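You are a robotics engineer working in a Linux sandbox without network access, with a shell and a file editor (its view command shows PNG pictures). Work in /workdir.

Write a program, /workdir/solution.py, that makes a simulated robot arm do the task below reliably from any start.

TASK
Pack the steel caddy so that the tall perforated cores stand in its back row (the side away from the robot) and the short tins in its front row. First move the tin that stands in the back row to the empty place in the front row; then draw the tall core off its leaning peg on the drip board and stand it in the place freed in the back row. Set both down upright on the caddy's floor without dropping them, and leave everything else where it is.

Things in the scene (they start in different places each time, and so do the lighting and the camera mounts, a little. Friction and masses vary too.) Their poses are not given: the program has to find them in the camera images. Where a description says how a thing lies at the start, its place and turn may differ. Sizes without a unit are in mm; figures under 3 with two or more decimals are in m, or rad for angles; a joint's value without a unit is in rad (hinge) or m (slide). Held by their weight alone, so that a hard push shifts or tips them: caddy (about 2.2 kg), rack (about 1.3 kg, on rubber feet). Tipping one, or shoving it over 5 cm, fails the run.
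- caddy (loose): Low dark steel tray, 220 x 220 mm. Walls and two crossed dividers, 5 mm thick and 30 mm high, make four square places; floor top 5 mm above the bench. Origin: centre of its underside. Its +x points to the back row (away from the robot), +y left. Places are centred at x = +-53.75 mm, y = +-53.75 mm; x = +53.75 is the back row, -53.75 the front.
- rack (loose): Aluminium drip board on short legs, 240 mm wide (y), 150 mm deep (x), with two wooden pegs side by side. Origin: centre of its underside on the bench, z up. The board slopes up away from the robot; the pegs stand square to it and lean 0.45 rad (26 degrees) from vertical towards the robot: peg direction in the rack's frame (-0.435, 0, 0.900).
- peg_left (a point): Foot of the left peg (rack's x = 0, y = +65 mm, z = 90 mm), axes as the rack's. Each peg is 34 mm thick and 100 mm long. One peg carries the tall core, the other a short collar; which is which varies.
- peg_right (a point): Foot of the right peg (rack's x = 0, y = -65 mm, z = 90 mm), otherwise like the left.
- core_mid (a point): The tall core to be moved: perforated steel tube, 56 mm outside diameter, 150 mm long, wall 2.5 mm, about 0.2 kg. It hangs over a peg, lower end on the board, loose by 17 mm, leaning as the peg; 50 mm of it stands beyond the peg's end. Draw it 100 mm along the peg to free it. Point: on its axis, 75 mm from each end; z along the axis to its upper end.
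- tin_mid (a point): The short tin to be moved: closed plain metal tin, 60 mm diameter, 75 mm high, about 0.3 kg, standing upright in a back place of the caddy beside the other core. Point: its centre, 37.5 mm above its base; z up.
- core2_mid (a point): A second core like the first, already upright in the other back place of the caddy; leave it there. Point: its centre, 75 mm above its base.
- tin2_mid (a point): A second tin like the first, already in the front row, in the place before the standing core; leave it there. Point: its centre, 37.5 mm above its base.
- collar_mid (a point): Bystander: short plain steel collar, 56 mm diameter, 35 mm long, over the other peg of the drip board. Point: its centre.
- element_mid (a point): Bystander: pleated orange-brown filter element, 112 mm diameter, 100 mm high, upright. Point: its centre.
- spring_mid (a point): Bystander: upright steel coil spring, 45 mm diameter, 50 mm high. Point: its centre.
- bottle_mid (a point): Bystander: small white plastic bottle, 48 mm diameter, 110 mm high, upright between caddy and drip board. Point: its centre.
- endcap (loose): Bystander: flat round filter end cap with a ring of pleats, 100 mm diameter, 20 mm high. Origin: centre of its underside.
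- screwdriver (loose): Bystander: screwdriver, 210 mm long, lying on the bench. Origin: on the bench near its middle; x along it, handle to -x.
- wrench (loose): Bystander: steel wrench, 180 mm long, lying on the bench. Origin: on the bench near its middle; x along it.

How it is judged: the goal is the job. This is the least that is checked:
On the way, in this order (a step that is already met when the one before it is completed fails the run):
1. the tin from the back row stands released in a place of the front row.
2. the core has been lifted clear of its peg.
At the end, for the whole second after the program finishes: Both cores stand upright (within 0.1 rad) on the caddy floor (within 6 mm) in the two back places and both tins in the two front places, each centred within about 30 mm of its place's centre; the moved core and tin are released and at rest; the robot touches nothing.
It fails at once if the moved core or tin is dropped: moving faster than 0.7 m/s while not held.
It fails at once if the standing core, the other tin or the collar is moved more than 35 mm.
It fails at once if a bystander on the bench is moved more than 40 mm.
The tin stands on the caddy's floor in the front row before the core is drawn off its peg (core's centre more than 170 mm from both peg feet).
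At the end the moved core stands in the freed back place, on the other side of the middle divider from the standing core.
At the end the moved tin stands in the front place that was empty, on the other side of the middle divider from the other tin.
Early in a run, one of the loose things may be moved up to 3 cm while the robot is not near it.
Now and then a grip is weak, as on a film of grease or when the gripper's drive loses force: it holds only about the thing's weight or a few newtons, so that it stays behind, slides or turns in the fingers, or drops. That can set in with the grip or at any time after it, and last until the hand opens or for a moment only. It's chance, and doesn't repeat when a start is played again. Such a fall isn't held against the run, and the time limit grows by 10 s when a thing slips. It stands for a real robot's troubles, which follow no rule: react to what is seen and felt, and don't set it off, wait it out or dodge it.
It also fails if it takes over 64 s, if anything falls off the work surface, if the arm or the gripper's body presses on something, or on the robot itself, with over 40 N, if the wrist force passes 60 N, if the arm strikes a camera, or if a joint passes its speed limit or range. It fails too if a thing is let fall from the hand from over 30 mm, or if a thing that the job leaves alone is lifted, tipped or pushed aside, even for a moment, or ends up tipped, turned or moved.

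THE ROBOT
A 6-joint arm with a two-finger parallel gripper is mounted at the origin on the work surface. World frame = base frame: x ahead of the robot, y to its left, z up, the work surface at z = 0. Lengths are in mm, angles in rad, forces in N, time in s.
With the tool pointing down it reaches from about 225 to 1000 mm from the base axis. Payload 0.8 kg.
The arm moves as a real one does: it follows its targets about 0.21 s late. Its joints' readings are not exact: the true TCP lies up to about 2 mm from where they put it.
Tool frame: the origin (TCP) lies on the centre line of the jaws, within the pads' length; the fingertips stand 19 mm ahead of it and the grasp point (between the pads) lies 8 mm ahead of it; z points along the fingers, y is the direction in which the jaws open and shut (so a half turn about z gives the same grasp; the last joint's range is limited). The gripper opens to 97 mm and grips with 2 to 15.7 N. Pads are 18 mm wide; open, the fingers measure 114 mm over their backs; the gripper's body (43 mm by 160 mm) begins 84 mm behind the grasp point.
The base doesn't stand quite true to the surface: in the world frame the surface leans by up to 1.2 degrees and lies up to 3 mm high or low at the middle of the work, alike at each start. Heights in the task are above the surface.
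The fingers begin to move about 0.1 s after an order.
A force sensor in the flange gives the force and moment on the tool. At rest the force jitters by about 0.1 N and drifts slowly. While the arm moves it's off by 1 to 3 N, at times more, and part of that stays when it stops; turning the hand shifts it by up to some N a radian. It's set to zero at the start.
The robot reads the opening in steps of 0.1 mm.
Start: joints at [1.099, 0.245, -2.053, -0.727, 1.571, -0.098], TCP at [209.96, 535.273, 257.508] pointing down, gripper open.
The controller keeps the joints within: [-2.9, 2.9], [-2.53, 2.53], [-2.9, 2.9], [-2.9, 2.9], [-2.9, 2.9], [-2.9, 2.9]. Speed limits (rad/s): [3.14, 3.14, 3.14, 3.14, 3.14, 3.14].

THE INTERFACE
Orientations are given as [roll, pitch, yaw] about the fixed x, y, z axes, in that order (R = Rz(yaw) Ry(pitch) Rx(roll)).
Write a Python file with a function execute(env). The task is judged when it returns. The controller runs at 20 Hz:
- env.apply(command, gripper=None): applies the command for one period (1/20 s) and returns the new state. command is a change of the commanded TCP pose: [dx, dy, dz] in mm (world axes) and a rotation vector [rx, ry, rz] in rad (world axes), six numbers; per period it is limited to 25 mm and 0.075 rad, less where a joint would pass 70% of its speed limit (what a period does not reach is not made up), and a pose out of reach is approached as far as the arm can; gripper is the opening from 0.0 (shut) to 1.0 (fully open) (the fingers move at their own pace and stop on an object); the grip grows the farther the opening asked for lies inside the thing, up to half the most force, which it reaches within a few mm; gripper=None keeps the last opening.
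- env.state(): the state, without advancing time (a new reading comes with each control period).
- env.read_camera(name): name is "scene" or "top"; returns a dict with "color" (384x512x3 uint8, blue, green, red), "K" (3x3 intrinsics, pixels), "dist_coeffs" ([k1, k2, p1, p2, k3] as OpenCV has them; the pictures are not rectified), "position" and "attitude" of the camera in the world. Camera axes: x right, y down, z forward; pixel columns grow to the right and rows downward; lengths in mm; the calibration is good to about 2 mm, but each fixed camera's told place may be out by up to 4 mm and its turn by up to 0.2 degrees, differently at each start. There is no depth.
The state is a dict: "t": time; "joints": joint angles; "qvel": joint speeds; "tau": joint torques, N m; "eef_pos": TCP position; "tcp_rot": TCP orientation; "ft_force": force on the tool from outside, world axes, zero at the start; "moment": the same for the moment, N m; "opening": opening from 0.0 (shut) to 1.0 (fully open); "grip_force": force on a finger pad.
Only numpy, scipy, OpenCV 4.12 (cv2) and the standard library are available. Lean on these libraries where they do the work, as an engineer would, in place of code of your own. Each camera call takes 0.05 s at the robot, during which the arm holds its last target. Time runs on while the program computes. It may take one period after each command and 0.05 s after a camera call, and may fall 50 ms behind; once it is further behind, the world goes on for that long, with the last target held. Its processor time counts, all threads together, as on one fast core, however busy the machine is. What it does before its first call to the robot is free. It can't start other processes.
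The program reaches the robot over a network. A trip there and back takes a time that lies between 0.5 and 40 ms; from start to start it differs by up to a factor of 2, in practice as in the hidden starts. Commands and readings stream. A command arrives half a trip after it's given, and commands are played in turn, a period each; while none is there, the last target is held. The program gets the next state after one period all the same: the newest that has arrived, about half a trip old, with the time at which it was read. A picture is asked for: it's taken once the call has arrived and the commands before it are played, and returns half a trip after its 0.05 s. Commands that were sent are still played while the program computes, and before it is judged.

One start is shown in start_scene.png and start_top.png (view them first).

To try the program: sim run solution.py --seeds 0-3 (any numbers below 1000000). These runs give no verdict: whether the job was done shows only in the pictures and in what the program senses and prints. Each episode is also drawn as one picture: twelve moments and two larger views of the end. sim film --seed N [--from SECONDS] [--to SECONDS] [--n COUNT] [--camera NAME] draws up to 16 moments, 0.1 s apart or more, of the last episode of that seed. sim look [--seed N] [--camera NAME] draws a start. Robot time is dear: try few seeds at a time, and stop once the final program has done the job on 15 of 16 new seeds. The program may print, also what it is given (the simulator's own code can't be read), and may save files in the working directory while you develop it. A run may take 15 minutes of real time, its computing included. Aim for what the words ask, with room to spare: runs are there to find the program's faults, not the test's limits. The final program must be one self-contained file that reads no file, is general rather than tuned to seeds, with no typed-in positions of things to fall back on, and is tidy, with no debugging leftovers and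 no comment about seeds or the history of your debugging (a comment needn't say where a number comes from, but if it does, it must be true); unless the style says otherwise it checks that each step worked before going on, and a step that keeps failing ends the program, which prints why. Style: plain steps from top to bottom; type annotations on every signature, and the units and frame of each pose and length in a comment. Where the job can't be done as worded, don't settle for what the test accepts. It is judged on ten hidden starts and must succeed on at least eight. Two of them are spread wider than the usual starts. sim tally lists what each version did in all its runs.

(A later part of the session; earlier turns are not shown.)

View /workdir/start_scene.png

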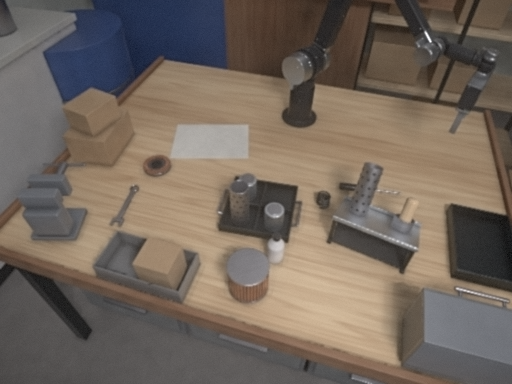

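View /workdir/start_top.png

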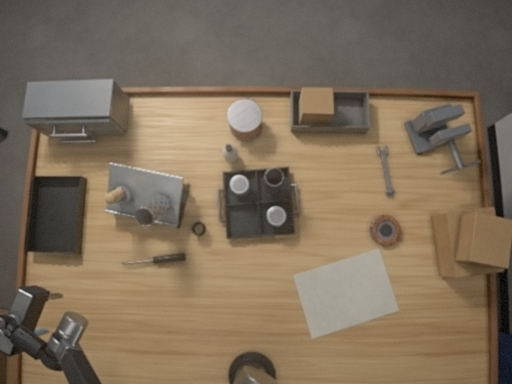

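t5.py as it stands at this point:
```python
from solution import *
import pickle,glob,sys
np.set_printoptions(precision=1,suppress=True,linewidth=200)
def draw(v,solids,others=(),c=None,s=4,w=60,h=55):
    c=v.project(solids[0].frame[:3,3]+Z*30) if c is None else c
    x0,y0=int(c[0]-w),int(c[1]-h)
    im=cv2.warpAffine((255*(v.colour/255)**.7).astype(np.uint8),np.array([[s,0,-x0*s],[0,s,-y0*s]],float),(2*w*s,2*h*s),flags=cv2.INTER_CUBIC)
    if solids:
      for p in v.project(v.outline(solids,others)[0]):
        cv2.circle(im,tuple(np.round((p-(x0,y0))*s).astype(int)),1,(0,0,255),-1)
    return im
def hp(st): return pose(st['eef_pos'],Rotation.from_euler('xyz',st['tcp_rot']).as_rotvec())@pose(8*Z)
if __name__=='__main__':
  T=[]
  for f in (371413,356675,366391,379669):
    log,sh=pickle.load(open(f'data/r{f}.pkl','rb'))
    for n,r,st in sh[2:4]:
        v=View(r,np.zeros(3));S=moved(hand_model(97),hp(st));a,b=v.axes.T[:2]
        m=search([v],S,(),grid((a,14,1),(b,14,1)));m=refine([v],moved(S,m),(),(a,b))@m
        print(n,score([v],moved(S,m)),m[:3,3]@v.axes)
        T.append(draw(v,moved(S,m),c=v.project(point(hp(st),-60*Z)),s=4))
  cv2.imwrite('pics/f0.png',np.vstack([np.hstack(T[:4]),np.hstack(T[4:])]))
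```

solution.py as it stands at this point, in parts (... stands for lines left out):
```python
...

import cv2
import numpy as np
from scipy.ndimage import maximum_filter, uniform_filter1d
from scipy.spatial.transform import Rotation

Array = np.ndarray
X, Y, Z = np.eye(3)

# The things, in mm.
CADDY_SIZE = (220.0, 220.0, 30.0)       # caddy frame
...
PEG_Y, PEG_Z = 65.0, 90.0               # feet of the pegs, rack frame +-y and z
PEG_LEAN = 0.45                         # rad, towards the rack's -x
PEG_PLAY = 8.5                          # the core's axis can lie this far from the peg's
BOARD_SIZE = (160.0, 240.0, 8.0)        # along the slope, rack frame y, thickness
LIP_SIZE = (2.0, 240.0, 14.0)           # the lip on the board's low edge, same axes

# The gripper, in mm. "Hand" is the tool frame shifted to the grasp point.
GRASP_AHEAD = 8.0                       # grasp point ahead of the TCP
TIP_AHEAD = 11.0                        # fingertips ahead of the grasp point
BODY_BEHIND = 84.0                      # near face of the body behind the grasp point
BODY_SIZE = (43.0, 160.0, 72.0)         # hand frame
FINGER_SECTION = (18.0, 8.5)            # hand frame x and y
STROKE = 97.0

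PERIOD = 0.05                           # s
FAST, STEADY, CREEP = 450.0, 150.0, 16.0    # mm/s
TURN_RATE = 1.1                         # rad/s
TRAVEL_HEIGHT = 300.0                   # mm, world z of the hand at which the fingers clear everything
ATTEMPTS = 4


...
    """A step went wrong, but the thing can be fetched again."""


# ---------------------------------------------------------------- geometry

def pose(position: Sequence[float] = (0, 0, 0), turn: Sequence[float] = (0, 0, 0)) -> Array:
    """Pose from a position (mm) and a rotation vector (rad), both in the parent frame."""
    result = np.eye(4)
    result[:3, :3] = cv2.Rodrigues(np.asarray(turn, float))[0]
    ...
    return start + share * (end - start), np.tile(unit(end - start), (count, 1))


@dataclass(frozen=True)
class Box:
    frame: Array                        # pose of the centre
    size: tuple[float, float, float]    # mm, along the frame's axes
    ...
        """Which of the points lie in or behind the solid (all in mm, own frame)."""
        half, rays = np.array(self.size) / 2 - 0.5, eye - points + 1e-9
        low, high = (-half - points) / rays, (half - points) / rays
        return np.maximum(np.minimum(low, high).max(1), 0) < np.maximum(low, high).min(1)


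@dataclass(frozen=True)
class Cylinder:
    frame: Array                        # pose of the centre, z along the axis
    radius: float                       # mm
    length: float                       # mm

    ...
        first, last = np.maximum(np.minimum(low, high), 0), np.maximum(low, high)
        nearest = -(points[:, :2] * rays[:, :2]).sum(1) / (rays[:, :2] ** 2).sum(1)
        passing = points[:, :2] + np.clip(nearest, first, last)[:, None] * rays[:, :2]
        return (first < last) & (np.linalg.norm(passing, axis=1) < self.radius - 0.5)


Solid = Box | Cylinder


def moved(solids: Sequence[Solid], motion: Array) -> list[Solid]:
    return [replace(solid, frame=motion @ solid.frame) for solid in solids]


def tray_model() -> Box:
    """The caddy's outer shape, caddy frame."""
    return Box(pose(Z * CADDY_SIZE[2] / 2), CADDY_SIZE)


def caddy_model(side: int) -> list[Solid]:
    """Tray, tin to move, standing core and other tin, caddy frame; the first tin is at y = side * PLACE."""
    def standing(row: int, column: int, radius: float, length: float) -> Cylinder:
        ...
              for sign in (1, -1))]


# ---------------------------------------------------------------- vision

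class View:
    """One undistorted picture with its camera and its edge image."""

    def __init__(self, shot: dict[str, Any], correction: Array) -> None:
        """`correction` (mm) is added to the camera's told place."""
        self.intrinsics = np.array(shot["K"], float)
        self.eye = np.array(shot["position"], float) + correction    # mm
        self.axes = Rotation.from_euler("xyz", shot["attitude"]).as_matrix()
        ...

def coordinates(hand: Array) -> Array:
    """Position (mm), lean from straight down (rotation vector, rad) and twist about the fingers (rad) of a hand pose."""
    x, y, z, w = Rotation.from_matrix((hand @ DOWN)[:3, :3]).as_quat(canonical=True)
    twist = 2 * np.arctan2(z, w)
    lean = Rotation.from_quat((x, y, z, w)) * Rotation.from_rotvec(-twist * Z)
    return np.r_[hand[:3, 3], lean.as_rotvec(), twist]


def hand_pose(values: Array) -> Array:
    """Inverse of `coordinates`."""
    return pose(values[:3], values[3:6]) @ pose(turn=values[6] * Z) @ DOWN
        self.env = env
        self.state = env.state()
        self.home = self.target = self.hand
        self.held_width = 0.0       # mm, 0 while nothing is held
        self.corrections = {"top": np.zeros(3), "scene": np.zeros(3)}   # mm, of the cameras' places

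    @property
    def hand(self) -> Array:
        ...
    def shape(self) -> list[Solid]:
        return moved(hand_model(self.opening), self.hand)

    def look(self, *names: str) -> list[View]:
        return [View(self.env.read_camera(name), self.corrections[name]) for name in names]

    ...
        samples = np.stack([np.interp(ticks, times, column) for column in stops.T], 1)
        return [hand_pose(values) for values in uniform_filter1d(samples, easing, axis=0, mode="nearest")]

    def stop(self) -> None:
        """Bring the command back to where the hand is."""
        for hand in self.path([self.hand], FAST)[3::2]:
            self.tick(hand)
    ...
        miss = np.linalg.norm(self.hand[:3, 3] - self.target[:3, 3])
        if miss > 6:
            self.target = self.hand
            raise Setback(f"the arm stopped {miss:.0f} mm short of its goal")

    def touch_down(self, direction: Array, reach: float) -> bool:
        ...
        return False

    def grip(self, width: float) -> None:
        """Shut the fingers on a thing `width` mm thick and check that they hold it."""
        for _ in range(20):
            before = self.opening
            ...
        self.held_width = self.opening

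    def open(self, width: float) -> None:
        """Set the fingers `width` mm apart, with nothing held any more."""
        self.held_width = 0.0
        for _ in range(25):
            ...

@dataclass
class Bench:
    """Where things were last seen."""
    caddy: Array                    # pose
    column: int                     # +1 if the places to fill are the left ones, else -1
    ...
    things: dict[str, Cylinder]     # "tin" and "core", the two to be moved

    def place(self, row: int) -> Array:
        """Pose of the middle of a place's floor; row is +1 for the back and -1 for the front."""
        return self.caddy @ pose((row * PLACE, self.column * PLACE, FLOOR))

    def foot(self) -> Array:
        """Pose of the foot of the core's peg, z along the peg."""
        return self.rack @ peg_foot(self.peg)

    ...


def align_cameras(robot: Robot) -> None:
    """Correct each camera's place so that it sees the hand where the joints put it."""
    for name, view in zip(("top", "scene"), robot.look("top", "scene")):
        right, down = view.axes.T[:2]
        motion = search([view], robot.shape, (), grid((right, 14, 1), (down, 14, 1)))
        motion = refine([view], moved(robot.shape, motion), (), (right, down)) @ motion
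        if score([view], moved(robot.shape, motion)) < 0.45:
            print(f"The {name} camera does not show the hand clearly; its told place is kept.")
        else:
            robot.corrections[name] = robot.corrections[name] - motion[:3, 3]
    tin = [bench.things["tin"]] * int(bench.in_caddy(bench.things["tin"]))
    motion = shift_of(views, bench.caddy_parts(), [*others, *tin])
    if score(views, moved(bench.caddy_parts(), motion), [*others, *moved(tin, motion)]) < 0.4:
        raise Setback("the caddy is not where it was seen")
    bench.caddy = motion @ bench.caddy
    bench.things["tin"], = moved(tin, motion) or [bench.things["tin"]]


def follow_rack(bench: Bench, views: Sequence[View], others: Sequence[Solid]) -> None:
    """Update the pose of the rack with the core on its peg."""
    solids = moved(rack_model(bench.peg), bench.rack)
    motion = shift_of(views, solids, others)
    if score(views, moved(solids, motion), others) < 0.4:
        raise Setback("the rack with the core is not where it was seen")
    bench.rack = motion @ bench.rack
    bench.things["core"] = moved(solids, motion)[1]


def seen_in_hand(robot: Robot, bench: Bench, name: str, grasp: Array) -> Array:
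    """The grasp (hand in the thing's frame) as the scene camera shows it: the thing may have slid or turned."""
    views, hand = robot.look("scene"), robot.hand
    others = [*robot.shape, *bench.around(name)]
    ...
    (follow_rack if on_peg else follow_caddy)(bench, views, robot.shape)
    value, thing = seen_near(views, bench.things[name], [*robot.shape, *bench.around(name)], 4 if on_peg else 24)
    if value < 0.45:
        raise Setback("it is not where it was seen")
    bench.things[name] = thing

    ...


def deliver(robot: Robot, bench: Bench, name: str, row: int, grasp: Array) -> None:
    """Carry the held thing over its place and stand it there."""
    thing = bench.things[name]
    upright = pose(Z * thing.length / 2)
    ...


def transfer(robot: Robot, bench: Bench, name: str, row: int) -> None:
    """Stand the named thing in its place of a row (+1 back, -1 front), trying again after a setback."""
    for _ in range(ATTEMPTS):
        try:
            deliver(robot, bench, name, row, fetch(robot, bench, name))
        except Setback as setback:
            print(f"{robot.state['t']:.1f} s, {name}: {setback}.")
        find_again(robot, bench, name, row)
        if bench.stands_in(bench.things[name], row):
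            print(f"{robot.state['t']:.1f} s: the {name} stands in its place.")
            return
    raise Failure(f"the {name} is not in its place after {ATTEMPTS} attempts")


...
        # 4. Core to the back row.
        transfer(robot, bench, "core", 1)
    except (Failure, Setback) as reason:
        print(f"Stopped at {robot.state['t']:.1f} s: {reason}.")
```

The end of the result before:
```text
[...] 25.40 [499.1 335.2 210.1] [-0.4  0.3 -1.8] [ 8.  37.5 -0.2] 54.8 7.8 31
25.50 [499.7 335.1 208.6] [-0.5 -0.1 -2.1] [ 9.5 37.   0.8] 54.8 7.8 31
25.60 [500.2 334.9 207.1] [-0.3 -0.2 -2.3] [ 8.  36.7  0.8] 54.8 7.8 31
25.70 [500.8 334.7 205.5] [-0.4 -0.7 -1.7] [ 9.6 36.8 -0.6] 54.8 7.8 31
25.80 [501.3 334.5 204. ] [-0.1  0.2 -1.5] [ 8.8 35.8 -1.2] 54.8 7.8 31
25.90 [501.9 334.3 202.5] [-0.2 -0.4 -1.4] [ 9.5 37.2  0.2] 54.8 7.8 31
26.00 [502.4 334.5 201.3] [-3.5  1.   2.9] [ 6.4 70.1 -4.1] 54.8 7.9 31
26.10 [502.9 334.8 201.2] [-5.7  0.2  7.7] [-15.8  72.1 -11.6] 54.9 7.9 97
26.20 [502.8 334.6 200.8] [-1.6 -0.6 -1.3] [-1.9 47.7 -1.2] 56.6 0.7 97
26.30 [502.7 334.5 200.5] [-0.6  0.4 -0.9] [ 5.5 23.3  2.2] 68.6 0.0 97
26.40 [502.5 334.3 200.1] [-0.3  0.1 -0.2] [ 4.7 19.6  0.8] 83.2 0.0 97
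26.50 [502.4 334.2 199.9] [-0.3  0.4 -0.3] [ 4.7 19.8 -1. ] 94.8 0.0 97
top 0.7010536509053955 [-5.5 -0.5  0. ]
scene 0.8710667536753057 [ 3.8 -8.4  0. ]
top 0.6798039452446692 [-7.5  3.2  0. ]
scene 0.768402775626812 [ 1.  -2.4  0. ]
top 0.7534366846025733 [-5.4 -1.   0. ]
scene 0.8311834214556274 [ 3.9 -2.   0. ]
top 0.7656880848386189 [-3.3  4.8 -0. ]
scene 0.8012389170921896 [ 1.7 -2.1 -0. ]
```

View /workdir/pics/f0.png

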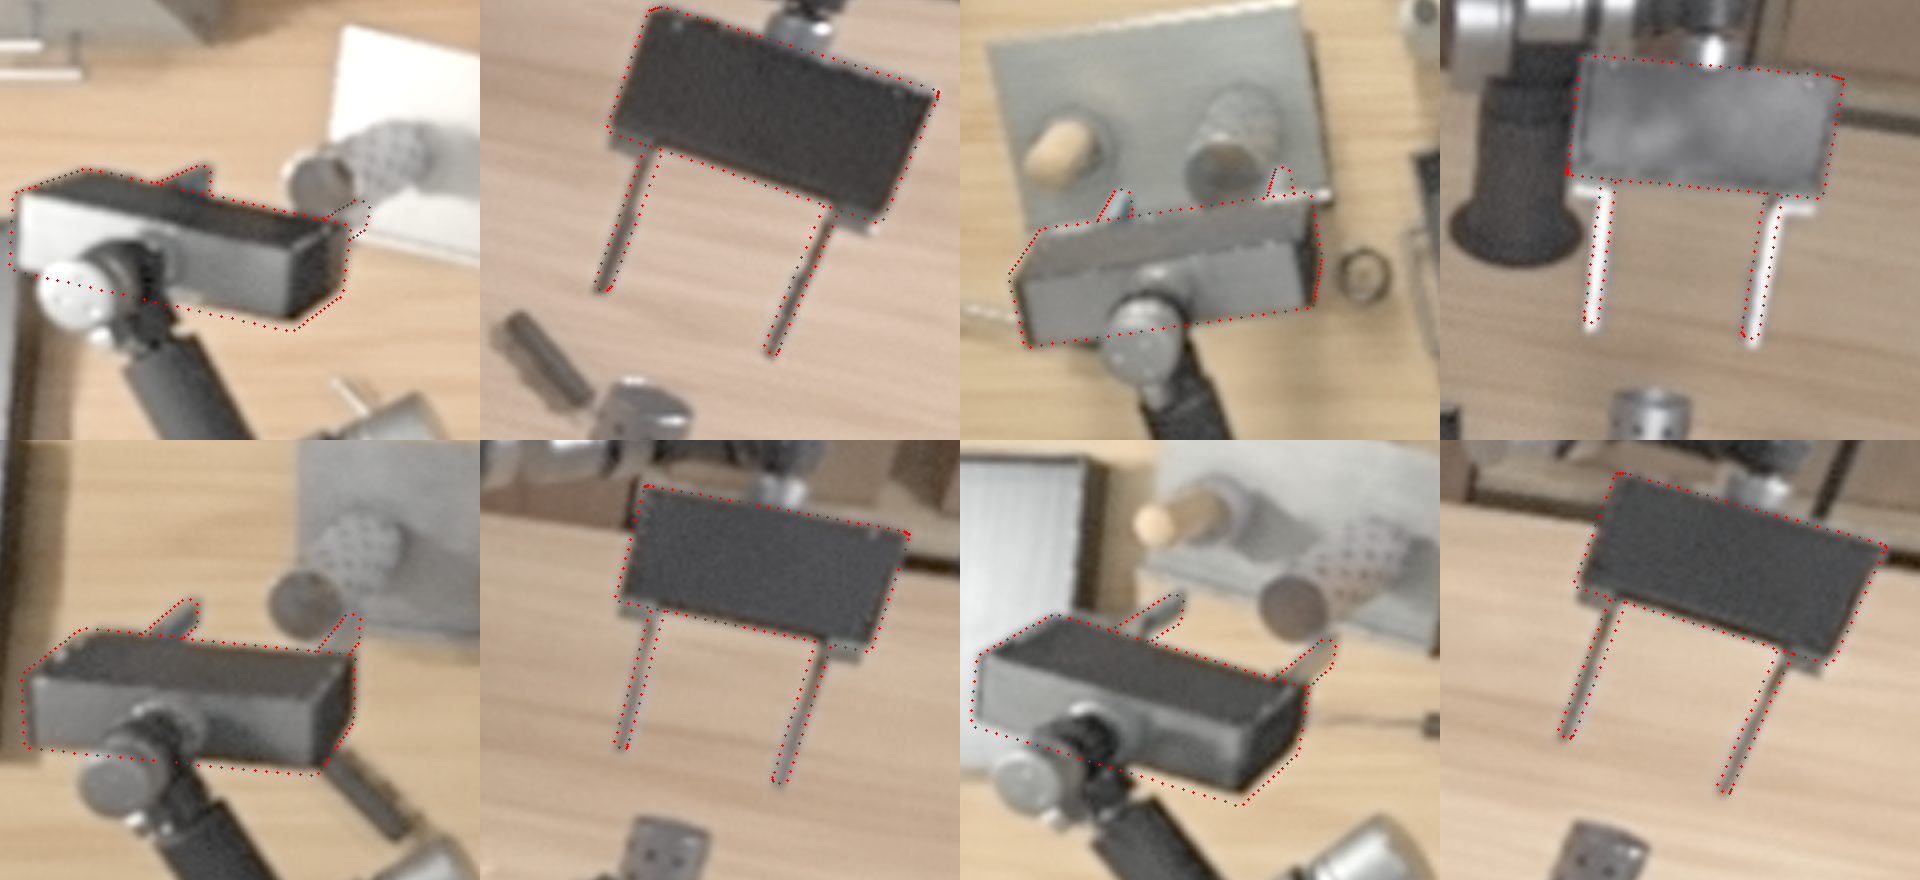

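```bash
cd /workdir; cat > t6.py <<'E'
from t5 import *
def hm(g):
    w,l,z0,z1,fw,ft,tip=g
    return [Box(pose(-Z*(z0+z1)/2),(w,l,z1-z0))]+[Box(pose((0,k*(48.5+ft/2),(tip-z0)/2)),(fw,ft,z0+tip)) for k in(1,-1)]
g=np.array([43,160,84,156,18,8.5,11]);D=[]
for f in (371413,356675,366391,379669):
    log,sh=pickle.load(open(f'data/r{f}.pkl','rb'))
    for n,r,st in sh[2:4]:
        v=View(r,np.zeros(3));S=moved(hm(g),hp(st));a,b=v.axes.T[:2]
        m=search([v],S,(),grid((a,14,1),(b,14,1)));m=refine([v],moved(S,m),(),(a,b))@m
        D.append((n,v,m@hp(st)))
# mean edge profile across chosen edges
for cam in('scene','top'):
  for nm,p0,p1,d in (('tip',(0,52.7,11),(0,52.8,11),Z),('tip2',(0,-52.7,11),(0,-52.8,11),Z),('top+',(21.5,30,-156),(21.5,75,-156),Z),('top-',(-21.5,30,-156),(-21.5,75,-156),Z),('bot+',(21.5,-35,-84),(21.5,35,-84),Z),('bot-',(-21.5,-35,-84),(-21.5,35,-84),Z)):
    o=np.arange(-12,12.1,1.5);P=np.linspace(p0,p1,10);out=[]
    for n,v,H in D:
        if n!=cam: continue
        px=v.project(point(H,P[:,None]+o[:,None]*d));nn=unit(px[:,-1]-px[:,0])[:,None]
        out.append(o[v.contrast(px,nn).mean(0).argmax()])
    print(cam,nm,out)
E
python3 t6.py
```

```text
scene tip [np.float64(4.5), np.float64(9.0), np.float64(4.5), np.float64(4.5)]
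scene tip2 [np.float64(6.0), np.float64(9.0), np.float64(4.5), np.float64(4.5)]
scene top+ [np.float64(-4.5), np.float64(-3.0), np.float64(0.0), np.float64(0.0)]
scene top- [np.float64(0.0), np.float64(-1.5), np.float64(1.5), np.float64(1.5)]
scene bot+ [np.float64(-3.0), np.float64(0.0), np.float64(-1.5), np.float64(-1.5)]
scene bot- [np.float64(6.0), np.float64(6.0), np.float64(3.0), np.float64(3.0)]
top tip [np.float64(-12.0), np.float64(-12.0), np.float64(-12.0), np.float64(-12.0)]
top tip2 [np.float64(12.0), np.float64(-12.0), np.float64(9.0), np.float64(10.5)]
top top+ [np.float64(1.5), np.float64(-10.5), np.float64(1.5), np.float64(6.0)]
top top- [np.float64(12.0), np.float64(-4.5), np.float64(6.0), np.float64(9.0)]
top bot+ [np.float64(-1.5), np.float64(-9.0), np.float64(-4.5), np.float64(0.0)]
top bot- [np.float64(-4.5), np.float64(-7.5), np.float64(-12.0), np.float64(7.5)]
```

```bash
cd /workdir; python3 - <<'E'
s=open('solution.py').read()
s=s.replace('''BODY_BEHIND = 84.0                      # near face of the body behind the grasp point
BODY_SIZE = (43.0, 160.0, 72.0)         # hand frame
''','''BODY_BEHIND = 88.0                      # near face of the housing, as the cameras show it, behind the grasp point
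BODY_SIZE = (43.0, 160.0, 72.0)         # of the housing, hand frame
''')
s=s.replace('''BOARD_SIZE = (160''','''BYSTANDERS = ((56.0, 100.0), (24.0, 110.0), (22.5, 50.0))   # radius and height of element, bottle and spring
BOARD_SIZE = (160''')
s=s.replace('''TRAVEL_HEIGHT = 300.0                   # mm, world z of the hand at which the fingers clear everything
ATTEMPTS = 4''','''TRAVEL_HEIGHT = 310.0                   # mm, world z of the hand at which it and its load clear everything
ATTEMPTS = 5''')
s=s.replace('''

# ---------------------------------------------------------------- geometry
''','''

class Bump(Setback):
    """The hand or its load met something."""


# ---------------------------------------------------------------- geometry
''',1)
s=s.replace('''np.maximum(low, high).min(1)

''','''np.maximum(low, high).min(1)

    def distance(self, points: Array) -> Array:
        """Of points from the surface, negative inside (all in mm, own frame)."""
        return signed_distance(np.abs(points) - np.array(self.size) / 2)

''',1)
s=s.replace('''< self.radius - 0.5)
''','''< self.radius - 0.5)

    def distance(self, points: Array) -> Array:
        """Of points from the surface, negative inside (all in mm, own frame)."""
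        return signed_distance(np.stack([np.hypot(points[..., 0], points[..., 1]) - self.radius,
                                         np.abs(points[..., 2]) - self.length / 2], -1))
''',1)
s=s.replace('''@dataclass(frozen=True)
class Box''','''def signed_distance(excess: Array) -> Array:
    """Distance from a solid (mm), given how far a point lies beyond each of its perpendicular bounds."""
    return np.linalg.norm(np.maximum(excess, 0), axis=-1) + np.minimum(excess.max(-1), 0)


@dataclass(frozen=True)
class Box''',1)
s=s.replace('''def tray_model()''','''def clearance(points: Array, solids: Sequence[Solid]) -> Array:
    """Least distance (mm) between the solids and each set of points (the last axis but one)."""
    return np.min([solid.distance(point(np.linalg.inv(solid.frame), points)).min(-1) for solid in solids], 0)


def aimed(centre: Array, axis: Array) -> Array:
    """A pose at `centre` (mm) with z along `axis`, reached from upright by the least turn."""
    return pose(centre, unit(np.cross(Z, axis)) * np.arccos(np.clip(axis[2], -1, 1)))


def tray_model()''',1)
s=s.replace('''def caddy_model(''','''def tray_walls() -> list[Solid]:
    """Floor, walls and dividers, caddy frame."""
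    side, _, height = CADDY_SIZE
    return [Box(pose(Z * FLOOR / 2), (side, side, FLOOR)),
            *(Box(pose(turn=angle * Z) @ pose((offset, 0, height / 2)), (5.0, side, height))
              for angle in (0, np.pi / 2) for offset in (-2 * PLACE, 0, 2 * PLACE))]


def caddy_model(''',1)
s=s.replace('''

# ---------------------------------------------------------------- vision
''','''

def hand_points(opening: float) -> Array:
    """Points on the fingers, the body and the wrist (mm, hand frame) at an opening in mm."""
    def lattice(xs: Sequence[float], ys: Sequence[float], zs: Sequence[float]) -> Array:
        return np.stack(np.meshgrid(xs, ys, zs), -1).reshape(-1, 3)
    backs = opening / 2 + np.array([0, FINGER_SECTION[1]])
    return np.vstack([lattice((-9, 9), np.r_[backs, -backs], (TIP_AHEAD, 4, -4, -15, -35, -55)),
                      lattice((-22, 22), np.linspace(-80, 80, 9), (-78, -105, -135, -160)),
                      lattice((-45, 45), (-45, 0, 45), (-200, -250, -300))])


# ---------------------------------------------------------------- vision
''',1)
s=s[:s.index("    def stop(self)")]
s=s.replace("        self.held_width = 0.0       # mm, 0 while nothing is held\n","        self.held_width = 0.0       # mm, 0 while nothing is held\n        self.held_force = 0.0       # N, on a pad when the grip was taken\n")
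s=s.replace('''    def look(self''','''    def grip_is_failing(self) -> bool:
        return self.state["grip_force"] < 0.93 * self.held_force

    def look(self''')
open('p3.py','w').write(s)
E
cat > rest2.txt <<'E'
    def stop(self) -> None:
        """Bring the command back to where the hand is."""
        for hand in self.path([self.hand], FAST)[3::2]:
            self.tick(hand)

    def move(self, *waypoints: Array, speed: float, within: float = 3.0, force: float = 12.0,
             until: Callable[[], bool] | None = None) -> bool:
        """Pass through the waypoints and come within `within` mm of the last; False if `until` cut it short.

        A change of the wrist force by more than `force` N stops the arm.
        """
        start_force, path = np.array(self.state["ft_force"]), self.path(waypoints, speed)
        for count, hand in enumerate(path + path[-1:] * 20):
            self.tick(hand)
            if np.linalg.norm(self.state["ft_force"] - start_force) > force:
                self.stop()
                raise Bump("something was in the way")
            if until and until():
                self.stop()
                return False
            if count >= len(path) - 1 and np.linalg.norm(self.hand[:3, 3] - hand[:3, 3]) < within:
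                return True
        miss = np.linalg.norm(self.hand[:3, 3] - self.target[:3, 3])
        if miss > 6:
            self.target = self.hand
            raise Setback(f"the arm stopped {miss:.0f} mm short of its goal")
        return True

    def touch_down(self, direction: Array, reach: float) -> bool:
        """Creep along a direction for up to `reach` mm; True once something else carries the held thing."""
        pushes, start = [], self.target
        for distance in np.arange(0, reach + 4, CREEP * PERIOD):
            self.tick(pose(direction * distance) @ start)
            pushes.append(-direction @ self.state["ft_force"])
            if len(pushes) > 3 and pushes[-1] - np.median(pushes[:-1]) > 2.5:
                self.tick(pose(direction * (distance - 4)) @ start)
                return True
        return False

    def grip(self, width: float) -> None:
        """Shut the fingers on a thing `width` mm thick and check that they hold it."""
        for _ in range(20):
            before = self.opening
            self.tick(self.target, width - 25)
            if self.state["grip_force"] > 5 and abs(self.opening - before) < 0.3:
                break
        if abs(self.opening - width) > 5 or self.state["grip_force"] <= 5:
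            raise Setback(f"poor grip, {self.opening:.0f} mm wide with {self.state['grip_force']:.1f} N")
        self.held_width, self.held_force = self.opening, self.state["grip_force"]

    def open(self, width: float) -> None:
        """Set the fingers `width` mm apart, with nothing held any more."""
        self.held_width = 0.0
        for _ in range(25):
            self.tick(self.target, width)
            if abs(self.opening - width) < 4:
                return
        raise Setback("the fingers are blocked")


# ---------------------------------------------------------------- the things on the bench

@dataclass
class Bench:
    """Where things were last seen."""
    caddy: Array                    # pose
    column: int                     # +1 if the places to fill are the left ones, else -1
    rack: Array                     # pose
    peg: int                        # +1 if the core's peg is the left one, else -1
    things: dict[str, Cylinder]     # "tin" and "core", the two to be moved
    first_shots: list[Shot]         # top and scene pictures from the start
    bystanders: list[Cylinder]      # the tall ones; looked for only after a fall

    def place(self, row: int) -> Array:
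        """Pose of the middle of a place's floor; row is +1 for the back and -1 for the front."""
        return self.caddy @ pose((row * PLACE, self.column * PLACE, FLOOR))

    def foot(self) -> Array:
        """Pose of the foot of the core's peg, z along the peg."""
        return self.rack @ peg_foot(self.peg)

    def caddy_parts(self) -> list[Solid]:
        """The tray and the two things that stay in it."""
        tray, _, *standing = moved(caddy_model(self.column), self.caddy)
        return [tray, *standing]

    def around(self, name: str) -> list[Solid]:
        """Everything known that is to stay clear of the named thing and may hide it, the caddy's tray first."""
        board, _, *rest = moved(rack_model(self.peg), self.rack)
        return [*self.caddy_parts(), board, *rest, *self.bystanders,
                *(thing for key, thing in self.things.items() if key != name)]

    def obstacles(self, name: str) -> list[Solid]:
        """The same with the tray as floor and walls, and with the bench and the core's peg."""
        return [*moved(tray_walls(), self.caddy), *self.around(name)[1:],
                Box(self.caddy @ pose(-100 * Z), (3000.0, 3000.0, 200.0)),
                Cylinder(self.foot() @ pose(Z * PEG_LENGTH / 2), PEG_RADIUS, PEG_LENGTH)]

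    def on_peg(self, thing: Cylinder) -> bool:
        x, y, z = point(np.linalg.inv(self.foot()), thing.centre)
        return np.hypot(x, y) < 20 and abs(z - thing.length / 2) < 15

    def in_caddy(self, thing: Cylinder) -> bool:
        return np.abs(point(np.linalg.inv(self.caddy), thing.centre)[:2]).max() < CADDY_SIZE[0] / 2

    def stands_in(self, thing: Cylinder, row: int) -> bool:
        x, y, z = point(np.linalg.inv(self.place(row)), thing.centre)
        return np.hypot(x, y) < 27 and abs(z - thing.length / 2) < 7 and abs(thing.axis[2]) > np.cos(0.15)


def survey(robot: Robot) -> Bench:
    """Find the caddy, the rack and the two things to move."""
    for _ in range(ATTEMPTS):
        views = robot.look("top", "scene")
        caddy_score, caddy, column = find(views, caddy_model, grey_rectangles(views[0], 25, CADDY_SIZE[:2]))
        rack_score, rack, peg = find(views, rack_model, grey_rectangles(views[0], PEG_Z, (150, BOARD_SIZE[1])))
        if caddy_score > 0.5 and rack_score > 0.42:
            things = {"tin": moved(caddy_model(column), caddy)[1], "core": moved(rack_model(peg), rack)[1]}
            return Bench(caddy, column, rack, peg, things, [view.shot for view in views], [])
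    raise Failure(f"caddy and rack not both recognised (scores {caddy_score:.2f} and {rack_score:.2f})")


def align_cameras(robot: Robot) -> None:
    """Correct each camera's place so that it sees the hand where the joints put it."""
    for name, view in zip(("top", "scene"), robot.look("top", "scene")):
        right, down = view.axes.T[:2]
        motion = search([view], robot.shape, (), grid((right, 14, 1), (down, 14, 1)))
        motion = refine([view], moved(robot.shape, motion), (), (right, down)) @ motion
        if score([view], moved(robot.shape, motion)) < 0.45:
            print(f"The {name} camera does not show the hand clearly; its told place is kept.")
        else:
            robot.corrections[name] = robot.corrections[name] - motion[:3, 3]


def shift_of(views: Sequence[View], solids: Sequence[Solid], others: Sequence[Solid]) -> Array:
    """World motion of solids that may have been pushed along the bench; with two views their height too."""
    motion = search(views, solids, others, grid((X, 40, 4), (Y, 40, 4)), np.outer(np.arange(-4, 5) * 0.04, Z))
    return refine(views, moved(solids, motion), others, (X, Y, Z)[:len(views) + 1], (Z,)) @ motion


def follow_caddy(bench: Bench, views: Sequence[View], others: Sequence[Solid]) -> None:
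    """Update the caddy's pose, and with it that of the things in it."""
    motion = shift_of(views, bench.caddy_parts(), others)
    if score(views, moved(bench.caddy_parts(), motion), others) < 0.4:
        raise Setback("the caddy is not where it was seen")
    for name, thing in bench.things.items():
        if bench.in_caddy(thing):
            bench.things[name], = moved([thing], motion)
    bench.caddy = motion @ bench.caddy


def follow_rack(bench: Bench, views: Sequence[View], others: Sequence[Solid]) -> None:
    """Update the pose of the rack with the core on its peg."""
    solids = moved(rack_model(bench.peg), bench.rack)
    motion = shift_of(views, solids, others)
    if score(views, moved(solids, motion), others) < 0.4:
        raise Setback("the rack with the core is not where it was seen")
    bench.rack = motion @ bench.rack
    bench.things["core"] = moved(solids, motion)[1]


def seen_near(views: Sequence[View], guess: Cylinder, others: Sequence[Solid], slides: Sequence[Array],
              reach: float) -> tuple[float, Cylinder]:
    """The best match within `reach` mm of the guess along the given directions, and its score in the worse view."""
    thing, = moved([guess], search(views, [guess], others, grid(*((slide, reach, 2) for slide in slides))))
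    thing, = moved([thing], refine(views, [thing], others, slides))
    return min(score([view], [thing], others) for view in views), thing


def seen_in_hand(robot: Robot, bench: Bench, name: str, grasp: Array) -> Array:
    """The grasp (hand in the thing's frame) as the scene camera shows it: the thing may have slid or turned."""
    views, hand = robot.look("scene"), robot.hand
    others = [*robot.shape, *bench.around(name)]
    expected = replace(bench.things[name], frame=hand @ np.linalg.inv(grasp))
    depth, jaws = expected.length / 2 - grasp[2, 3] + TIP_AHEAD, hand[:3, 1]
    unmoved = scores(views, [expected], others, grid((expected.axis, 4, 2), (np.cross(jaws, expected.axis), 4, 2))).max()
    matches = []
    for angle in 0.06 * np.arange(-12, 13):
        turned, = moved([expected], turned_about(hand[:3, 3], angle * jaws))
        shifts = grid((turned.axis, depth / 2 + 2, 2), (np.cross(jaws, turned.axis), 6, 2)) - turned.axis * depth / 2
        values = scores(views, [turned], others, shifts)
        matches.append((values.max() - 0.15 * abs(angle), pose(shifts[values.argmax()]) @ turned.frame))
    value, frame = max(matches, key=lambda match: match[0])
    return np.linalg.inv(frame) @ hand if value > unmoved + 0.1 else grasp


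def changed(view: View, before: View) -> Array:
    """Image of where something grey or dark has appeared (1) or not (0)."""
    difference = np.abs(cv2.blur(view.colour - before.colour * np.median(view.grey / (before.grey + 1e-3)), (3, 3))).max(2)
    tint = cv2.blur(view.warmth, (2, 2)) / (view.grey + 10)
    not_wood = (tint < 0.8 * np.percentile(tint, 70)) | (view.grey < 0.6 * np.percentile(view.grey, 70))
    return (np.clip((difference - 5) / 8, 0, 1) * not_wood).astype(np.float32)


def find_fallen(views: Sequence[View], before: Sequence[View], bench: Bench, name: str) -> tuple[float, Cylinder]:
    """Score and pose of the named thing, however it lies, among what has changed in the top and scene views."""
    thing, others, obstacles = bench.things[name], bench.around(name)[1:], bench.obstacles(name)
    cell, corner = 8.0, np.array([200.0, -600.0, 12.0])     # mm
    cells = np.moveaxis(np.indices((90, 160, 26)), 0, -1)
    filled = np.ones(cells.shape[:3], np.float32)
    for view, old in zip(views, before):
        pixels = view.project(corner + cell * cells).reshape(len(cells), -1, 2).astype(np.float32)
        blurred = cv2.GaussianBlur(changed(view, old), None, 4)
        filled *= np.sqrt(cv2.remap(blurred, pixels, None, cv2.INTER_LINEAR)).reshape(filled.shape)

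    # Rough poses: axes through the changed volume that do not run through anything known.
    centres = corner + cell * cells.reshape(-1, 3)[np.argpartition(-filled.ravel(), 2500)[:2500]]
    centres = centres[clearance(centres[:, None], obstacles) > thing.radius - 9]
    heights = np.linspace(1, 0, 120)
    spiral = 2.39996 * np.arange(len(heights))
    axes = np.c_[np.sqrt(1 - heights ** 2)[:, None] * np.c_[np.cos(spiral), np.sin(spiral)], heights]
    spine = np.linspace(-1, 1, 5)[:, None] * (thing.length / 2 - 12)
    spines = centres[:, None, None] + spine * axes[:, None]
    fill = map_coordinates(filled, np.moveaxis((spines - corner) / cell, -1, 0), order=1).mean(-1)
    rough: list[Array] = []
    for flat in np.argsort(-fill.ravel())[:20000:5]:
        at, along = np.unravel_index(flat, fill.shape)
        if len(rough) < 40 and not any(np.linalg.norm(frame[:3, 3] - centres[at]) < 22
                                       and abs(frame[:3, 2] @ axes[along]) > 0.95 for frame in rough):
            rough.append(aimed(centres[at], axes[along]))

    def settle(guess: Cylinder, reach: float, tilts: Sequence[float]) -> tuple[float, Cylinder]:
        x, y, z = guess.frame[:3, :3].T
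        turns = [a * x + b * y for a in tilts for b in tilts]
        found, = moved([guess], search(views, [guess], others, grid((x, reach, 4), (y, reach, 4), (z, 2 * reach, 4)), turns))
        found, = moved([found], refine(views, [found], others, (X, Y, Z), (x, y)))
        skin = point(found.frame, np.vstack([edge[0][::3] for edge in found.edges(1e3 * X)]))
        sunk = max(-4 - clearance(skin, obstacles[:-1]), 0)
        return float(np.mean([score([view], [found], others) for view in views])) - sunk / 100, found

    matches = sorted((settle(replace(thing, frame=frame), 8, (0,)) for frame in rough), key=lambda match: -match[0])
    return max((settle(found, 4, (-0.15, 0, 0.15)) for _, found in matches[:5]), key=lambda match: match[0],
               default=(0.0, thing))


def find_bystanders(views: Sequence[View], bench: Bench) -> list[Cylinder]:
    """The tall bystanders, as far as the top and scene views show them around the caddy and the rack."""
    middle, found = (bench.caddy[:3, 3] + bench.rack[:3, 3]) / 2, []
    known = [*moved(caddy_model(bench.column), bench.caddy), *moved(rack_model(bench.peg), bench.rack)]
    for radius, height in BYSTANDERS:
        matches = []
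        for tile in middle + grid((X, 240, 120), (Y, 240, 120)):
            guess = Cylinder(pose(tile + Z * height / 2), radius, height)
            shifts = grid((X, 60, 5), (Y, 60, 5))
            free = clearance((tile + shifts)[:, None] + np.outer((15, 90), Z), [*known, *found]) > radius - 5
            values = free * np.minimum(*(scores([view], [guess], (), shifts) for view in views))
            matches.append((values.max(), moved([guess], pose(shifts[values.argmax()]))[0]))
        value, bystander = max(matches, key=lambda match: match[0])
        if value > 0.3:
            found.append(bystander)
    return found


# ---------------------------------------------------------------- planning

@dataclass(frozen=True)
class Plan:
    pick: Array         # pose of the hand at the grip
    lift: Array         # mm, the shift that takes the thing clear
    grasp: Array        # hand in the thing's frame (origin at its centre, z to the end that is to be up)
    roll: float         # rad, the thing's turn about z in its place's frame
    opening: float      # mm, of the fingers before the grip


def grasp_on(thing: Cylinder, slant: float, shallow: float = 0.0) -> Array:
    """Hand in the thing's frame: above its centre, jaws along x, `slant` rad off its axis, `shallow` mm short of it."""
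    return pose(Z * min(thing.length / 6, 17), np.pi / 2 * Z) @ pose(turn=slant * Y) @ DOWN @ pose(-shallow * Z)


def hand_costs(hands: Array, opening: float, obstacles: Sequence[Solid]) -> Array:
    """How awkward each pose of the hand is; infinite if out of the arm's range or in collision."""
    values = coordinates(hands)
    lean, twist = np.linalg.norm(values[:, 3:6], axis=1), values[:, 6]
    wrist = hands[:, :3, 3] - 260 * hands[:, :3, 2]
    last_joint = np.arctan2(wrist[:, 1], wrist[:, 0]) - 0.1 - twist
    reachable = ((lean < 1.15) & (np.abs(last_joint) < 2.6) & (np.abs(twist) < 2.8)
                 & (np.abs(np.hypot(wrist[:, 0], wrist[:, 1]) - 580) < 300))
    gap = np.full(len(hands), -np.inf)
    points = hand_points(opening) @ hands[reachable, :3, :3].transpose(0, 2, 1) + hands[reachable, None, :3, 3]
    gap[reachable] = clearance(points, obstacles)
    outwards = (unit(hands[:, :2, 3]) * hands[:, :2, 2]).sum(1)
    costs = lean ** 2 - 0.3 * outwards + 0.05 * np.abs(twist - np.pi / 2) + 0.02 * np.maximum(10 - gap, 0) ** 2
    return np.where(gap > -1.5, costs, np.inf)


def plan_move(bench: Bench, name: str, row: int) -> Plan:
    """The least awkward grasp by which the thing can be both taken where it is and stood in its place."""
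    thing, obstacles = bench.things[name], bench.obstacles(name)
    rolls = np.pi / 8 * np.arange(-8, 8)
    turns = np.array([pose(turn=roll * Z) for roll in rolls])
    standing = bench.place(row) @ pose(Z * thing.length / 2)

    if bench.on_peg(thing):
        # Gripping and drawing ease the core towards the middle of its play on the peg.
        grasp = grasp_on(thing, 0)
        to_peg = -bench.foot()[:3, :2] @ point(np.linalg.inv(bench.foot()), thing.centre)[:2]
        roll = rolls[hand_costs(standing @ turns @ grasp, STROKE, obstacles).argmin()]
        return Plan(pose(0.4 * to_peg) @ thing.frame @ grasp, thing.axis * (PEG_LENGTH + 20) + 0.5 * to_peg,
                    grasp, roll, STROKE)

    upright = abs(thing.axis[2]) > 0.97
    ends = [thing.frame, thing.frame @ DOWN]
    frames = np.vstack([end @ turns for end in ends])
    options = []
    for slant in (0.0,) if upright else (0.0, 0.4, -0.4, 0.7, -0.7, 1.0, -1.0):
        for shallow, opening in ((0, STROKE), (0, 2 * thing.radius + 18), (6, 2 * thing.radius + 18)):
            grasp = grasp_on(thing, slant, shallow)
            picking = hand_costs(frames @ grasp, opening, obstacles) + 0.3 * (frames[:, :3, 2] @ thing.axis < 0)
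            placing = hand_costs(standing @ turns @ grasp, opening, obstacles)
            cost = picking.min() + placing.min() + 0.1 * shallow + 0.02 * (STROKE - opening)
            options.append((cost, Plan(frames[picking.argmin()] @ grasp, 45 * Z, grasp, rolls[placing.argmin()], opening)))
    cost, plan = min(options, key=lambda option: option[0])
    if np.isinf(cost):
        raise Failure(f"the {name} lies where the fingers cannot get round it")
    return plan


# ---------------------------------------------------------------- handling

def backed_off(hand: Array, distance: float) -> Array:
    """The pose `distance` mm back along the fingers."""
    return hand @ pose(-distance * Z)


def lookout(bench: Bench, twist: float) -> Array:
    """Pose of the hand above the core's peg, where both cameras see it and the caddy; twist in rad."""
    return bench.foot() @ pose(Z * (CORE_LENGTH + 60), twist * Z) @ DOWN


def travel(robot: Robot, goal: Array, within: float = 3.0) -> None:
    """Go to a pose, by way of the travel height unless it is close by."""
    change = coordinates(goal) - coordinates(robot.target)
    if np.linalg.norm(change[:2]) < 45 and np.linalg.norm(change[3:]) < 0.45:
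        robot.move(goal, speed=FAST / 2, within=within)
    else:
        robot.move(at_height(robot.target, TRAVEL_HEIGHT), at_height(goal, TRAVEL_HEIGHT), goal, speed=FAST, within=within)


def set_down(robot: Robot, hand: Array, direction: Array, doubt: float, opening: float) -> None:
    """Lower the held thing along a direction until it rests, and let go.

    It should rest with the hand at the pose `hand`, or up to `doubt` mm farther on.
    """
    try:
        if direction @ (hand - robot.target)[:3, 3] > 7:
            robot.move(pose(-7 * direction) @ hand, speed=STEADY, force=6.0)
    except Bump:
        robot.move(pose(-6 * direction) @ robot.target, speed=STEADY, force=40.0)
    if not robot.touch_down(direction, direction @ (hand - robot.target)[:3, 3] + doubt + 10):
        print("No support was felt under the thing.")
    robot.open(opening)


def fetch(robot: Robot, bench: Bench, name: str, row: int) -> Plan:
    """Grip the thing and lift it clear."""
    thing, plan = bench.things[name], plan_move(bench, name, row)
    stand_off = thing.length / 2 - plan.grasp[2, 3] + TIP_AHEAD + 45    # mm
    travel(robot, backed_off(plan.pick, stand_off))
    robot.open(plan.opening)

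    # Look once more from close by, as the thing may have been shifted.
    views = robot.look("scene")
    others = [*robot.shape, *bench.around(name)]
    if bench.on_peg(thing):
        follow_rack(bench, views, robot.shape)
        value, seen = seen_near(views, bench.things[name], others, [bench.rack[:3, 1]], 8)
    elif bench.stands_in(thing, 1):
        follow_caddy(bench, views, [*robot.shape, thing])
        value, seen = seen_near(views, bench.things[name], [*robot.shape, *bench.around(name)], (X, Y), 24)
    else:
        value, seen = seen_near(views, thing, others, [plan.pick[:3, 1]], 8)
    if value < 0.35:
        raise Setback("it is not where it was seen")
    bench.things[name] = seen
    plan = plan_move(bench, name, row) if bench.on_peg(seen) else replace(plan, pick=pose(seen.centre - thing.centre) @ plan.pick)

    robot.move(backed_off(plan.pick, stand_off - 15), plan.pick, speed=STEADY, within=2.0)
    robot.grip(2 * thing.radius)
    firm = robot.move(pose(plan.lift) @ plan.pick, speed=STEADY, until=robot.grip_is_failing)
    slid = (seen_in_hand(robot, bench, name, plan.grasp) - plan.grasp)[2, 3]
    if slid > 7 or not firm:
        up = unit(plan.lift)
        set_down(robot, pose(slid * up) @ plan.pick, -up, slid, plan.opening)
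        raise Setback(f"the grip was weak ({slid:.0f} mm of sliding seen), so it was put back")
    return plan


def deliver(robot: Robot, bench: Bench, name: str, row: int, plan: Plan) -> None:
    """Carry the held thing over its place and stand it there."""
    thing = bench.things[name]
    standing = pose(Z * thing.length / 2, plan.roll * Z)    # place frame
    above = pose(Z * 0.6 * thing.length) @ bench.place(row) @ standing @ plan.grasp
    if bench.stands_in(thing, -row):
        robot.move(above, speed=1.5 * STEADY)
    else:
        travel(robot, above)

    # Allow for a shift of the caddy, and for the thing's sliding or turning in the fingers.
    held = seen_in_hand(robot, bench, name, plan.grasp)
    follow_caddy(bench, robot.look("scene"), [*robot.shape, replace(thing, frame=robot.hand @ np.linalg.inv(held))])
    hand = bench.place(row) @ standing @ held
    over = at_height(hand, robot.target[2, 3])
    if np.linalg.norm((over - robot.target)[:3, 3]) > 4:
        robot.move(over, speed=STEADY)
    set_down(robot, hand, -Z, max((held - plan.grasp)[2, 3], 0), plan.opening)


def still_at_source(robot: Robot, bench: Bench, name: str) -> bool:
    """Whether the scene camera shows the core on its peg or the tin in the back row."""
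    thing, others = bench.things[name], [*robot.shape, *bench.around(name)]
    if name == "core":
        guess, slides, reach, least = moved(rack_model(bench.peg), bench.rack)[1], [bench.rack[:3, 1]], 8, 0.45
    else:
        guess, slides, reach, least = replace(thing, frame=bench.place(1) @ pose(Z * thing.length / 2)), (X, Y), 22, 0.78
    value, thing = seen_near(robot.look("scene"), guess, others, slides, reach)
    if value > least:
        bench.things[name] = thing
    return value > least


def stands_in_place(robot: Robot, bench: Bench, name: str, row: int) -> bool:
    """Whether both cameras show the thing upright on the floor of its place."""
    guess = replace(bench.things[name], frame=bench.place(row) @ pose(Z * bench.things[name].length / 2))
    value, thing = seen_near(robot.look("top", "scene"), guess, [*robot.shape, *bench.around(name)], (X, Y), 22)
    if value > 0.6:
        bench.things[name] = thing
    return value > 0.6 and bench.stands_in(thing, row)


def look_for(robot: Robot, bench: Bench, name: str, last_held: Array) -> None:
    """Clear the view and find a thing that fell near the point `last_held` (mm)."""
    travel(robot, robot.home, within=6.0)
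    before = [View(shot, robot.corrections[camera]) for camera, shot in zip(("top", "scene"), bench.first_shots)]
    bench.bystanders = bench.bystanders or find_bystanders(before, bench)
    last = None
    for _ in range(ATTEMPTS):
        value, thing = find_fallen(robot.look("top", "scene"), before, bench, name)
        if value > 0.42 and last is not None and np.linalg.norm(thing.centre - last) < 5:
            # Of a toppled thing, the end farther from where it fell is more likely to have been the upper one.
            upwards = thing.axis[2] if abs(thing.axis[2]) > 0.3 else thing.axis[:2] @ (thing.centre - last_held)[:2]
            bench.things[name] = replace(thing, frame=aimed(thing.centre, thing.axis * (1 if upwards >= 0 else -1)))
            return
        last = thing.centre
    raise Failure(f"the {name} cannot be found at rest")


def transfer(robot: Robot, bench: Bench, name: str, row: int) -> None:
    """Stand the named thing in its place of a row (+1 back, -1 front), trying again after a setback."""
    for _ in range(ATTEMPTS):
        try:
            deliver(robot, bench, name, row, fetch(robot, bench, name, row))
            delivered = True
        except Setback as setback:
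            print(f"{robot.state['t']:.1f} s, {name}: {setback}.")
            delivered = False
        last_held = robot.hand[:3, 3]
        robot.open(max(robot.opening, 2 * bench.things[name].radius + 18))
        robot.move(backed_off(robot.target, 85 if last_held[2] < 230 else 0), speed=FAST / 2, within=30.0, force=25.0)
        if not delivered and still_at_source(robot, bench, name):
            continue
        if delivered:
            travel(robot, lookout(bench, np.pi / 2))
        if not (delivered and stands_in_place(robot, bench, name, row)):
            look_for(robot, bench, name, last_held)
        if bench.stands_in(bench.things[name], row):
            print(f"{robot.state['t']:.1f} s: the {name} stands in its place.")
            return
    raise Failure(f"the {name} is not in its place after {ATTEMPTS} attempts")


def execute(env: Any) -> None:
    robot = Robot(env)
    try:
        # 1. Find the caddy and the rack.
        bench = survey(robot)

        # 2. Show the hand broadside to both cameras, correct their places by it, and measure again.
        travel(robot, lookout(bench, 0.0), within=1.5)
        align_cameras(robot)
        views = robot.look("top", "scene")
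        follow_caddy(bench, views, [*robot.shape, bench.things["tin"]])
        follow_rack(bench, views, robot.shape)

        # 3. The tin goes from the back row to the front row.
        transfer(robot, bench, "tin", -1)

        # 4. The core goes from its peg to the back row.
        transfer(robot, bench, "core", 1)
    except (Failure, Setback) as reason:
        print(f"Stopped at {robot.state['t']:.1f} s: {reason}.")
E
cat p3.py rest2.txt > solution.py
python3 - <<'E'
s=open('solution.py').read()
s=s.replace("import maximum_filter,","import map_coordinates, maximum_filter,")
s=s.replace("Array = np.ndarray\n","Array = np.ndarray\nShot = dict[str, Any]      # what env.read_camera returns\n")
s=s.replace("shot: dict[str, Any]","shot: Shot").replace('''        self.intrinsics =''','''        self.shot = shot
        self.intrinsics =''',1)
a=s.index("    x, y, z, w = Rot");b=s.index("def hand_pose")
s=s[:a]+'''    turn = Rotation.from_matrix((hand @ DOWN)[..., :3, :3])
    quaternion = turn.as_quat(canonical=True)
    twist = 2 * np.arctan2(quaternion[..., 2:3], quaternion[..., 3:])
    return np.concatenate([hand[..., :3, 3], (turn * Rotation.from_rotvec(-twist * Z)).as_rotvec(), twist], -1)


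'''+s[b:]
open('solution.py','w').write(s)
t=open('devtail.txt').read()
t=t.replace("class Wrap:","""_trace('find_fallen', lambda a, r: (round(r[0], 2), r[1].centre, r[1].axis*10))
_trace('find_bystanders', lambda a, r: [(b.radius, b.centre) for b in r])
_trace('plan_move', lambda a, r: (coordinates(r.pick), coordinates(r.grasp), round(r.roll, 1), r.opening))
_survey = survey
def survey(robot):
    global _R, _B
    _R, _B = robot, _survey(robot); return _B
class Wrap:""").replace("s.env.state())); return r","s.env.state()));\n        if '_B' in globals(): s.ctx[len(s.shots)-1] = (_B.caddy, _B.column, _B.rack, _B.peg, {k: v.frame for k, v in _B.things.items()}, dict(_R.corrections), sys._getframe(2).f_code.co_name)\n        return r")
t=t.replace("def __init__(s, env): s.env,","def __init__(s, env): s.ctx = {}; s.env,").replace("import pickle, functools","import pickle, sys").replace("pickle.dump((_W.log, _W.shots), open(f'/workdir/data/r{tag}.pkl'","pickle.dump((_W.log, _W.shots, _W.ctx), open(f'/workdir/data/q{tag}.pkl'")
open('devtail.txt','w').write(t)
E
sed -i "s/log,sh=pickle.load(open(f'data\/r/log,sh,ctx=pickle.load(open(f'data\/q/" lg.py
cat > fault.txt <<'E'

# injected drop: open the fingers for a moment part-way through the carry
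_deliver = deliver
_F = {'n': -1, 'done': set()}
def deliver(robot, bench, name, row, plan):
    rng = np.random.default_rng(int(abs(_W.shots[0][1]['position'][0] * 1000)) + len(name) + SALT)
    if name not in _F['done'] and name in WHICH:
        _F['done'].add(name); _F['n'] = int(rng.integers(6, 12) if name == 'tin' else rng.integers(2, 34)) + 6
        print('   inject', name, _F['n'] - 6)
    return _deliver(robot, bench, name, row, plan)
def FAULT(s, g):
    _F['n'] -= 1
    if 2 <= _F['n'] <= 5: return 0.66
    return s.g
SALT = 0
WHICH = ('tin', 'core')
E
cat solution.py devtail.txt fault.txt > devf.py; sim run devf.py --seeds 4-5
```

```text
seed 4: ran (31.98 s, 2.89 s of it while the program computed)
  peaks (forces smoothed over 0.04 s; joint_speed as a share of its limit): {'wrist_N': 5.01, 'joint_speed': 0.69}
  printed:
       align_cameras {'top': array([ 1.4, -0.9,  0.2]), 'scene': array([ 3. , -1. , -2.6])}
       follow_caddy (array([539.7, -86.8,  -2.9]), -0.2)
       follow_rack (array([563.5, 298.6,   4. ]), 0.1)
       plan_move (array([603. , -44.9,  52.1,   0. ,  -0. ,   0. ,   1.8]), array([ 0. ,  0. , 12.5, -0. , -0. ,  0. ,  1.6]), np.float64(0.4), 97.0)
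       follow_caddy (array([539.1, -87.8,  -2.9]), -0.2)
       seen_near (0.94, array([2.6, 1. , 0. ]))
       seen_in_hand (array([0., 0., 0.]), 0.0)
       inject tin 9
    10.2 s, tin: it slipped out of the fingers.
       seen_near (0.36, array([-13.9,   2.5,   0. ]))
       find_bystanders [(56.0, array([791.3,  65.4,  50.5])), (24.0, array([596.3,  90.4,  55.5])), (22.5, array([396.3,  30.4,  25.5]))]
       find_fallen (0.77, array([503. , -24.1,  36.9]), array([7.1, 7. , 0.4]))
       find_fallen (0.76, array([502.6, -24.1,  36.4]), array([7.1, 7. , 0.5]))
       plan_move (array([493.7, -32.9,  35.8,   0.4,  -0.4,   0. ,   0.8]), array([ 0. ,  0. , 12.5, -1. , -0. ,  0. ,  1.6]), np.float64(1.2), 78.0)
       seen_near (0.71, array([-0.6,  0.6,  0. ]))
       seen_in_hand (array([0., 0., 0.]), 0.0)
       seen_in_hand (array([0., 0., 0.]), 0.0)
       follow_caddy (array([539. , -87.5,  -2.9]), -0.2)
    26.3 s, tin: the arm stopped 12 mm short of its goal.
       seen_near (0.25, array([19.2, -4.9,  0. ]))
    Stopped at 30.7 s: the arm stopped 8 mm short of its goal.
    tag 357376
seed 5: ran (32.29 s, 7.36 s of it while the program computed)
  peaks (forces smoothed over 0.04 s; joint_speed as a share of its limit): {'wrist_N': 4.34, 'joint_speed': 0.57}
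  printed:
       align_cameras {'top': array([-0.8, -2.3, -0.1]), 'scene': array([ 0.8,  0.2, -0.8])}
       follow_caddy (array([ 570.9, -192.1,   -1.6]), -0.11)
       follow_rack (array([548.5, 316.5,   1.6]), 0.02)
       plan_move (array([ 618.7, -251.2,   53.4,   -0. ,   -0. ,    0. ,    1.5]), array([ 0. ,  0. , 12.5, -0. , -0. ,  0. ,  1.6]), np.float64(0.0), 97.0)
       follow_caddy (array([ 570.6, -192.7,   -1.6]), -0.11)
       seen_near (0.9, array([2.9, 3.1, 0. ]))
       seen_in_hand (array([0., 0., 0.]), 0.0)
       inject tin 9
    10.0 s, tin: it slipped out of the fingers.
       seen_near (0.49, array([-21.8,  18.5,   0. ]))
       find_bystanders [(56.0, array([794.6,  51.9,  50. ])), (24.0, array([369.6, 256.9,  55. ])), (22.5, array([419.6,  96.9,  25. ]))]
       find_fallen (0.7, array([ 500.4, -235.9,   66.7]), array([7.6, 1.2, 6.5]))
       find_fallen (0.7, array([ 502. , -238.9,   60. ]), array([9. , 0. , 4.4]))
       find_fallen (0.69, array([ 501.5, -237.2,   62. ]), array([8.7, 1.1, 4.9]))
       plan_move (array([ 512.3, -235.9,   68.1,   -0.1,    0.4,    0. ,    0. ]), array([ 0. ,  0. , 12.5,  0.7, -0. ,  0. ,  1.6]), np.float64(-1.6), 97.0)
       seen_near (0.65, array([ 0.1, -0.9,  0.1]))
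    22.6 s, tin: poor grip, 53 mm wide with 6.6 N.
       seen_near (0.51, array([-20.1,  20.3,   0. ]))
       find_fallen (0.68, array([ 500.6, -236.4,   65.2]), array([6.9, 1.4, 7.1]))
       find_fallen (0.79, array([ 503.3, -240.6,   44.9]), array([-9.1,  1. ,  4. ]))
       find_fallen (0.71, array([ 504. , -249.3,   46.6]), array([5.9, 3.8, 7.1]))
       find_fallen (0.79, array([ 503.5, -240.6,   45. ]), array([-9.1,  1.1,  4.1]))
       find_fallen (0.7, array([ 494.4, -242.4,   39.3]), array([2.5, 1.7, 9.5]))
    Stopped at 26.7 s: the tin cannot be found at rest.
    tag 365477
seed 4 drawn, picture: /workdir/pics/film_23_4.png
seed 5 drawn, picture: /workdir/pics/film_23_5.png
2 run
```

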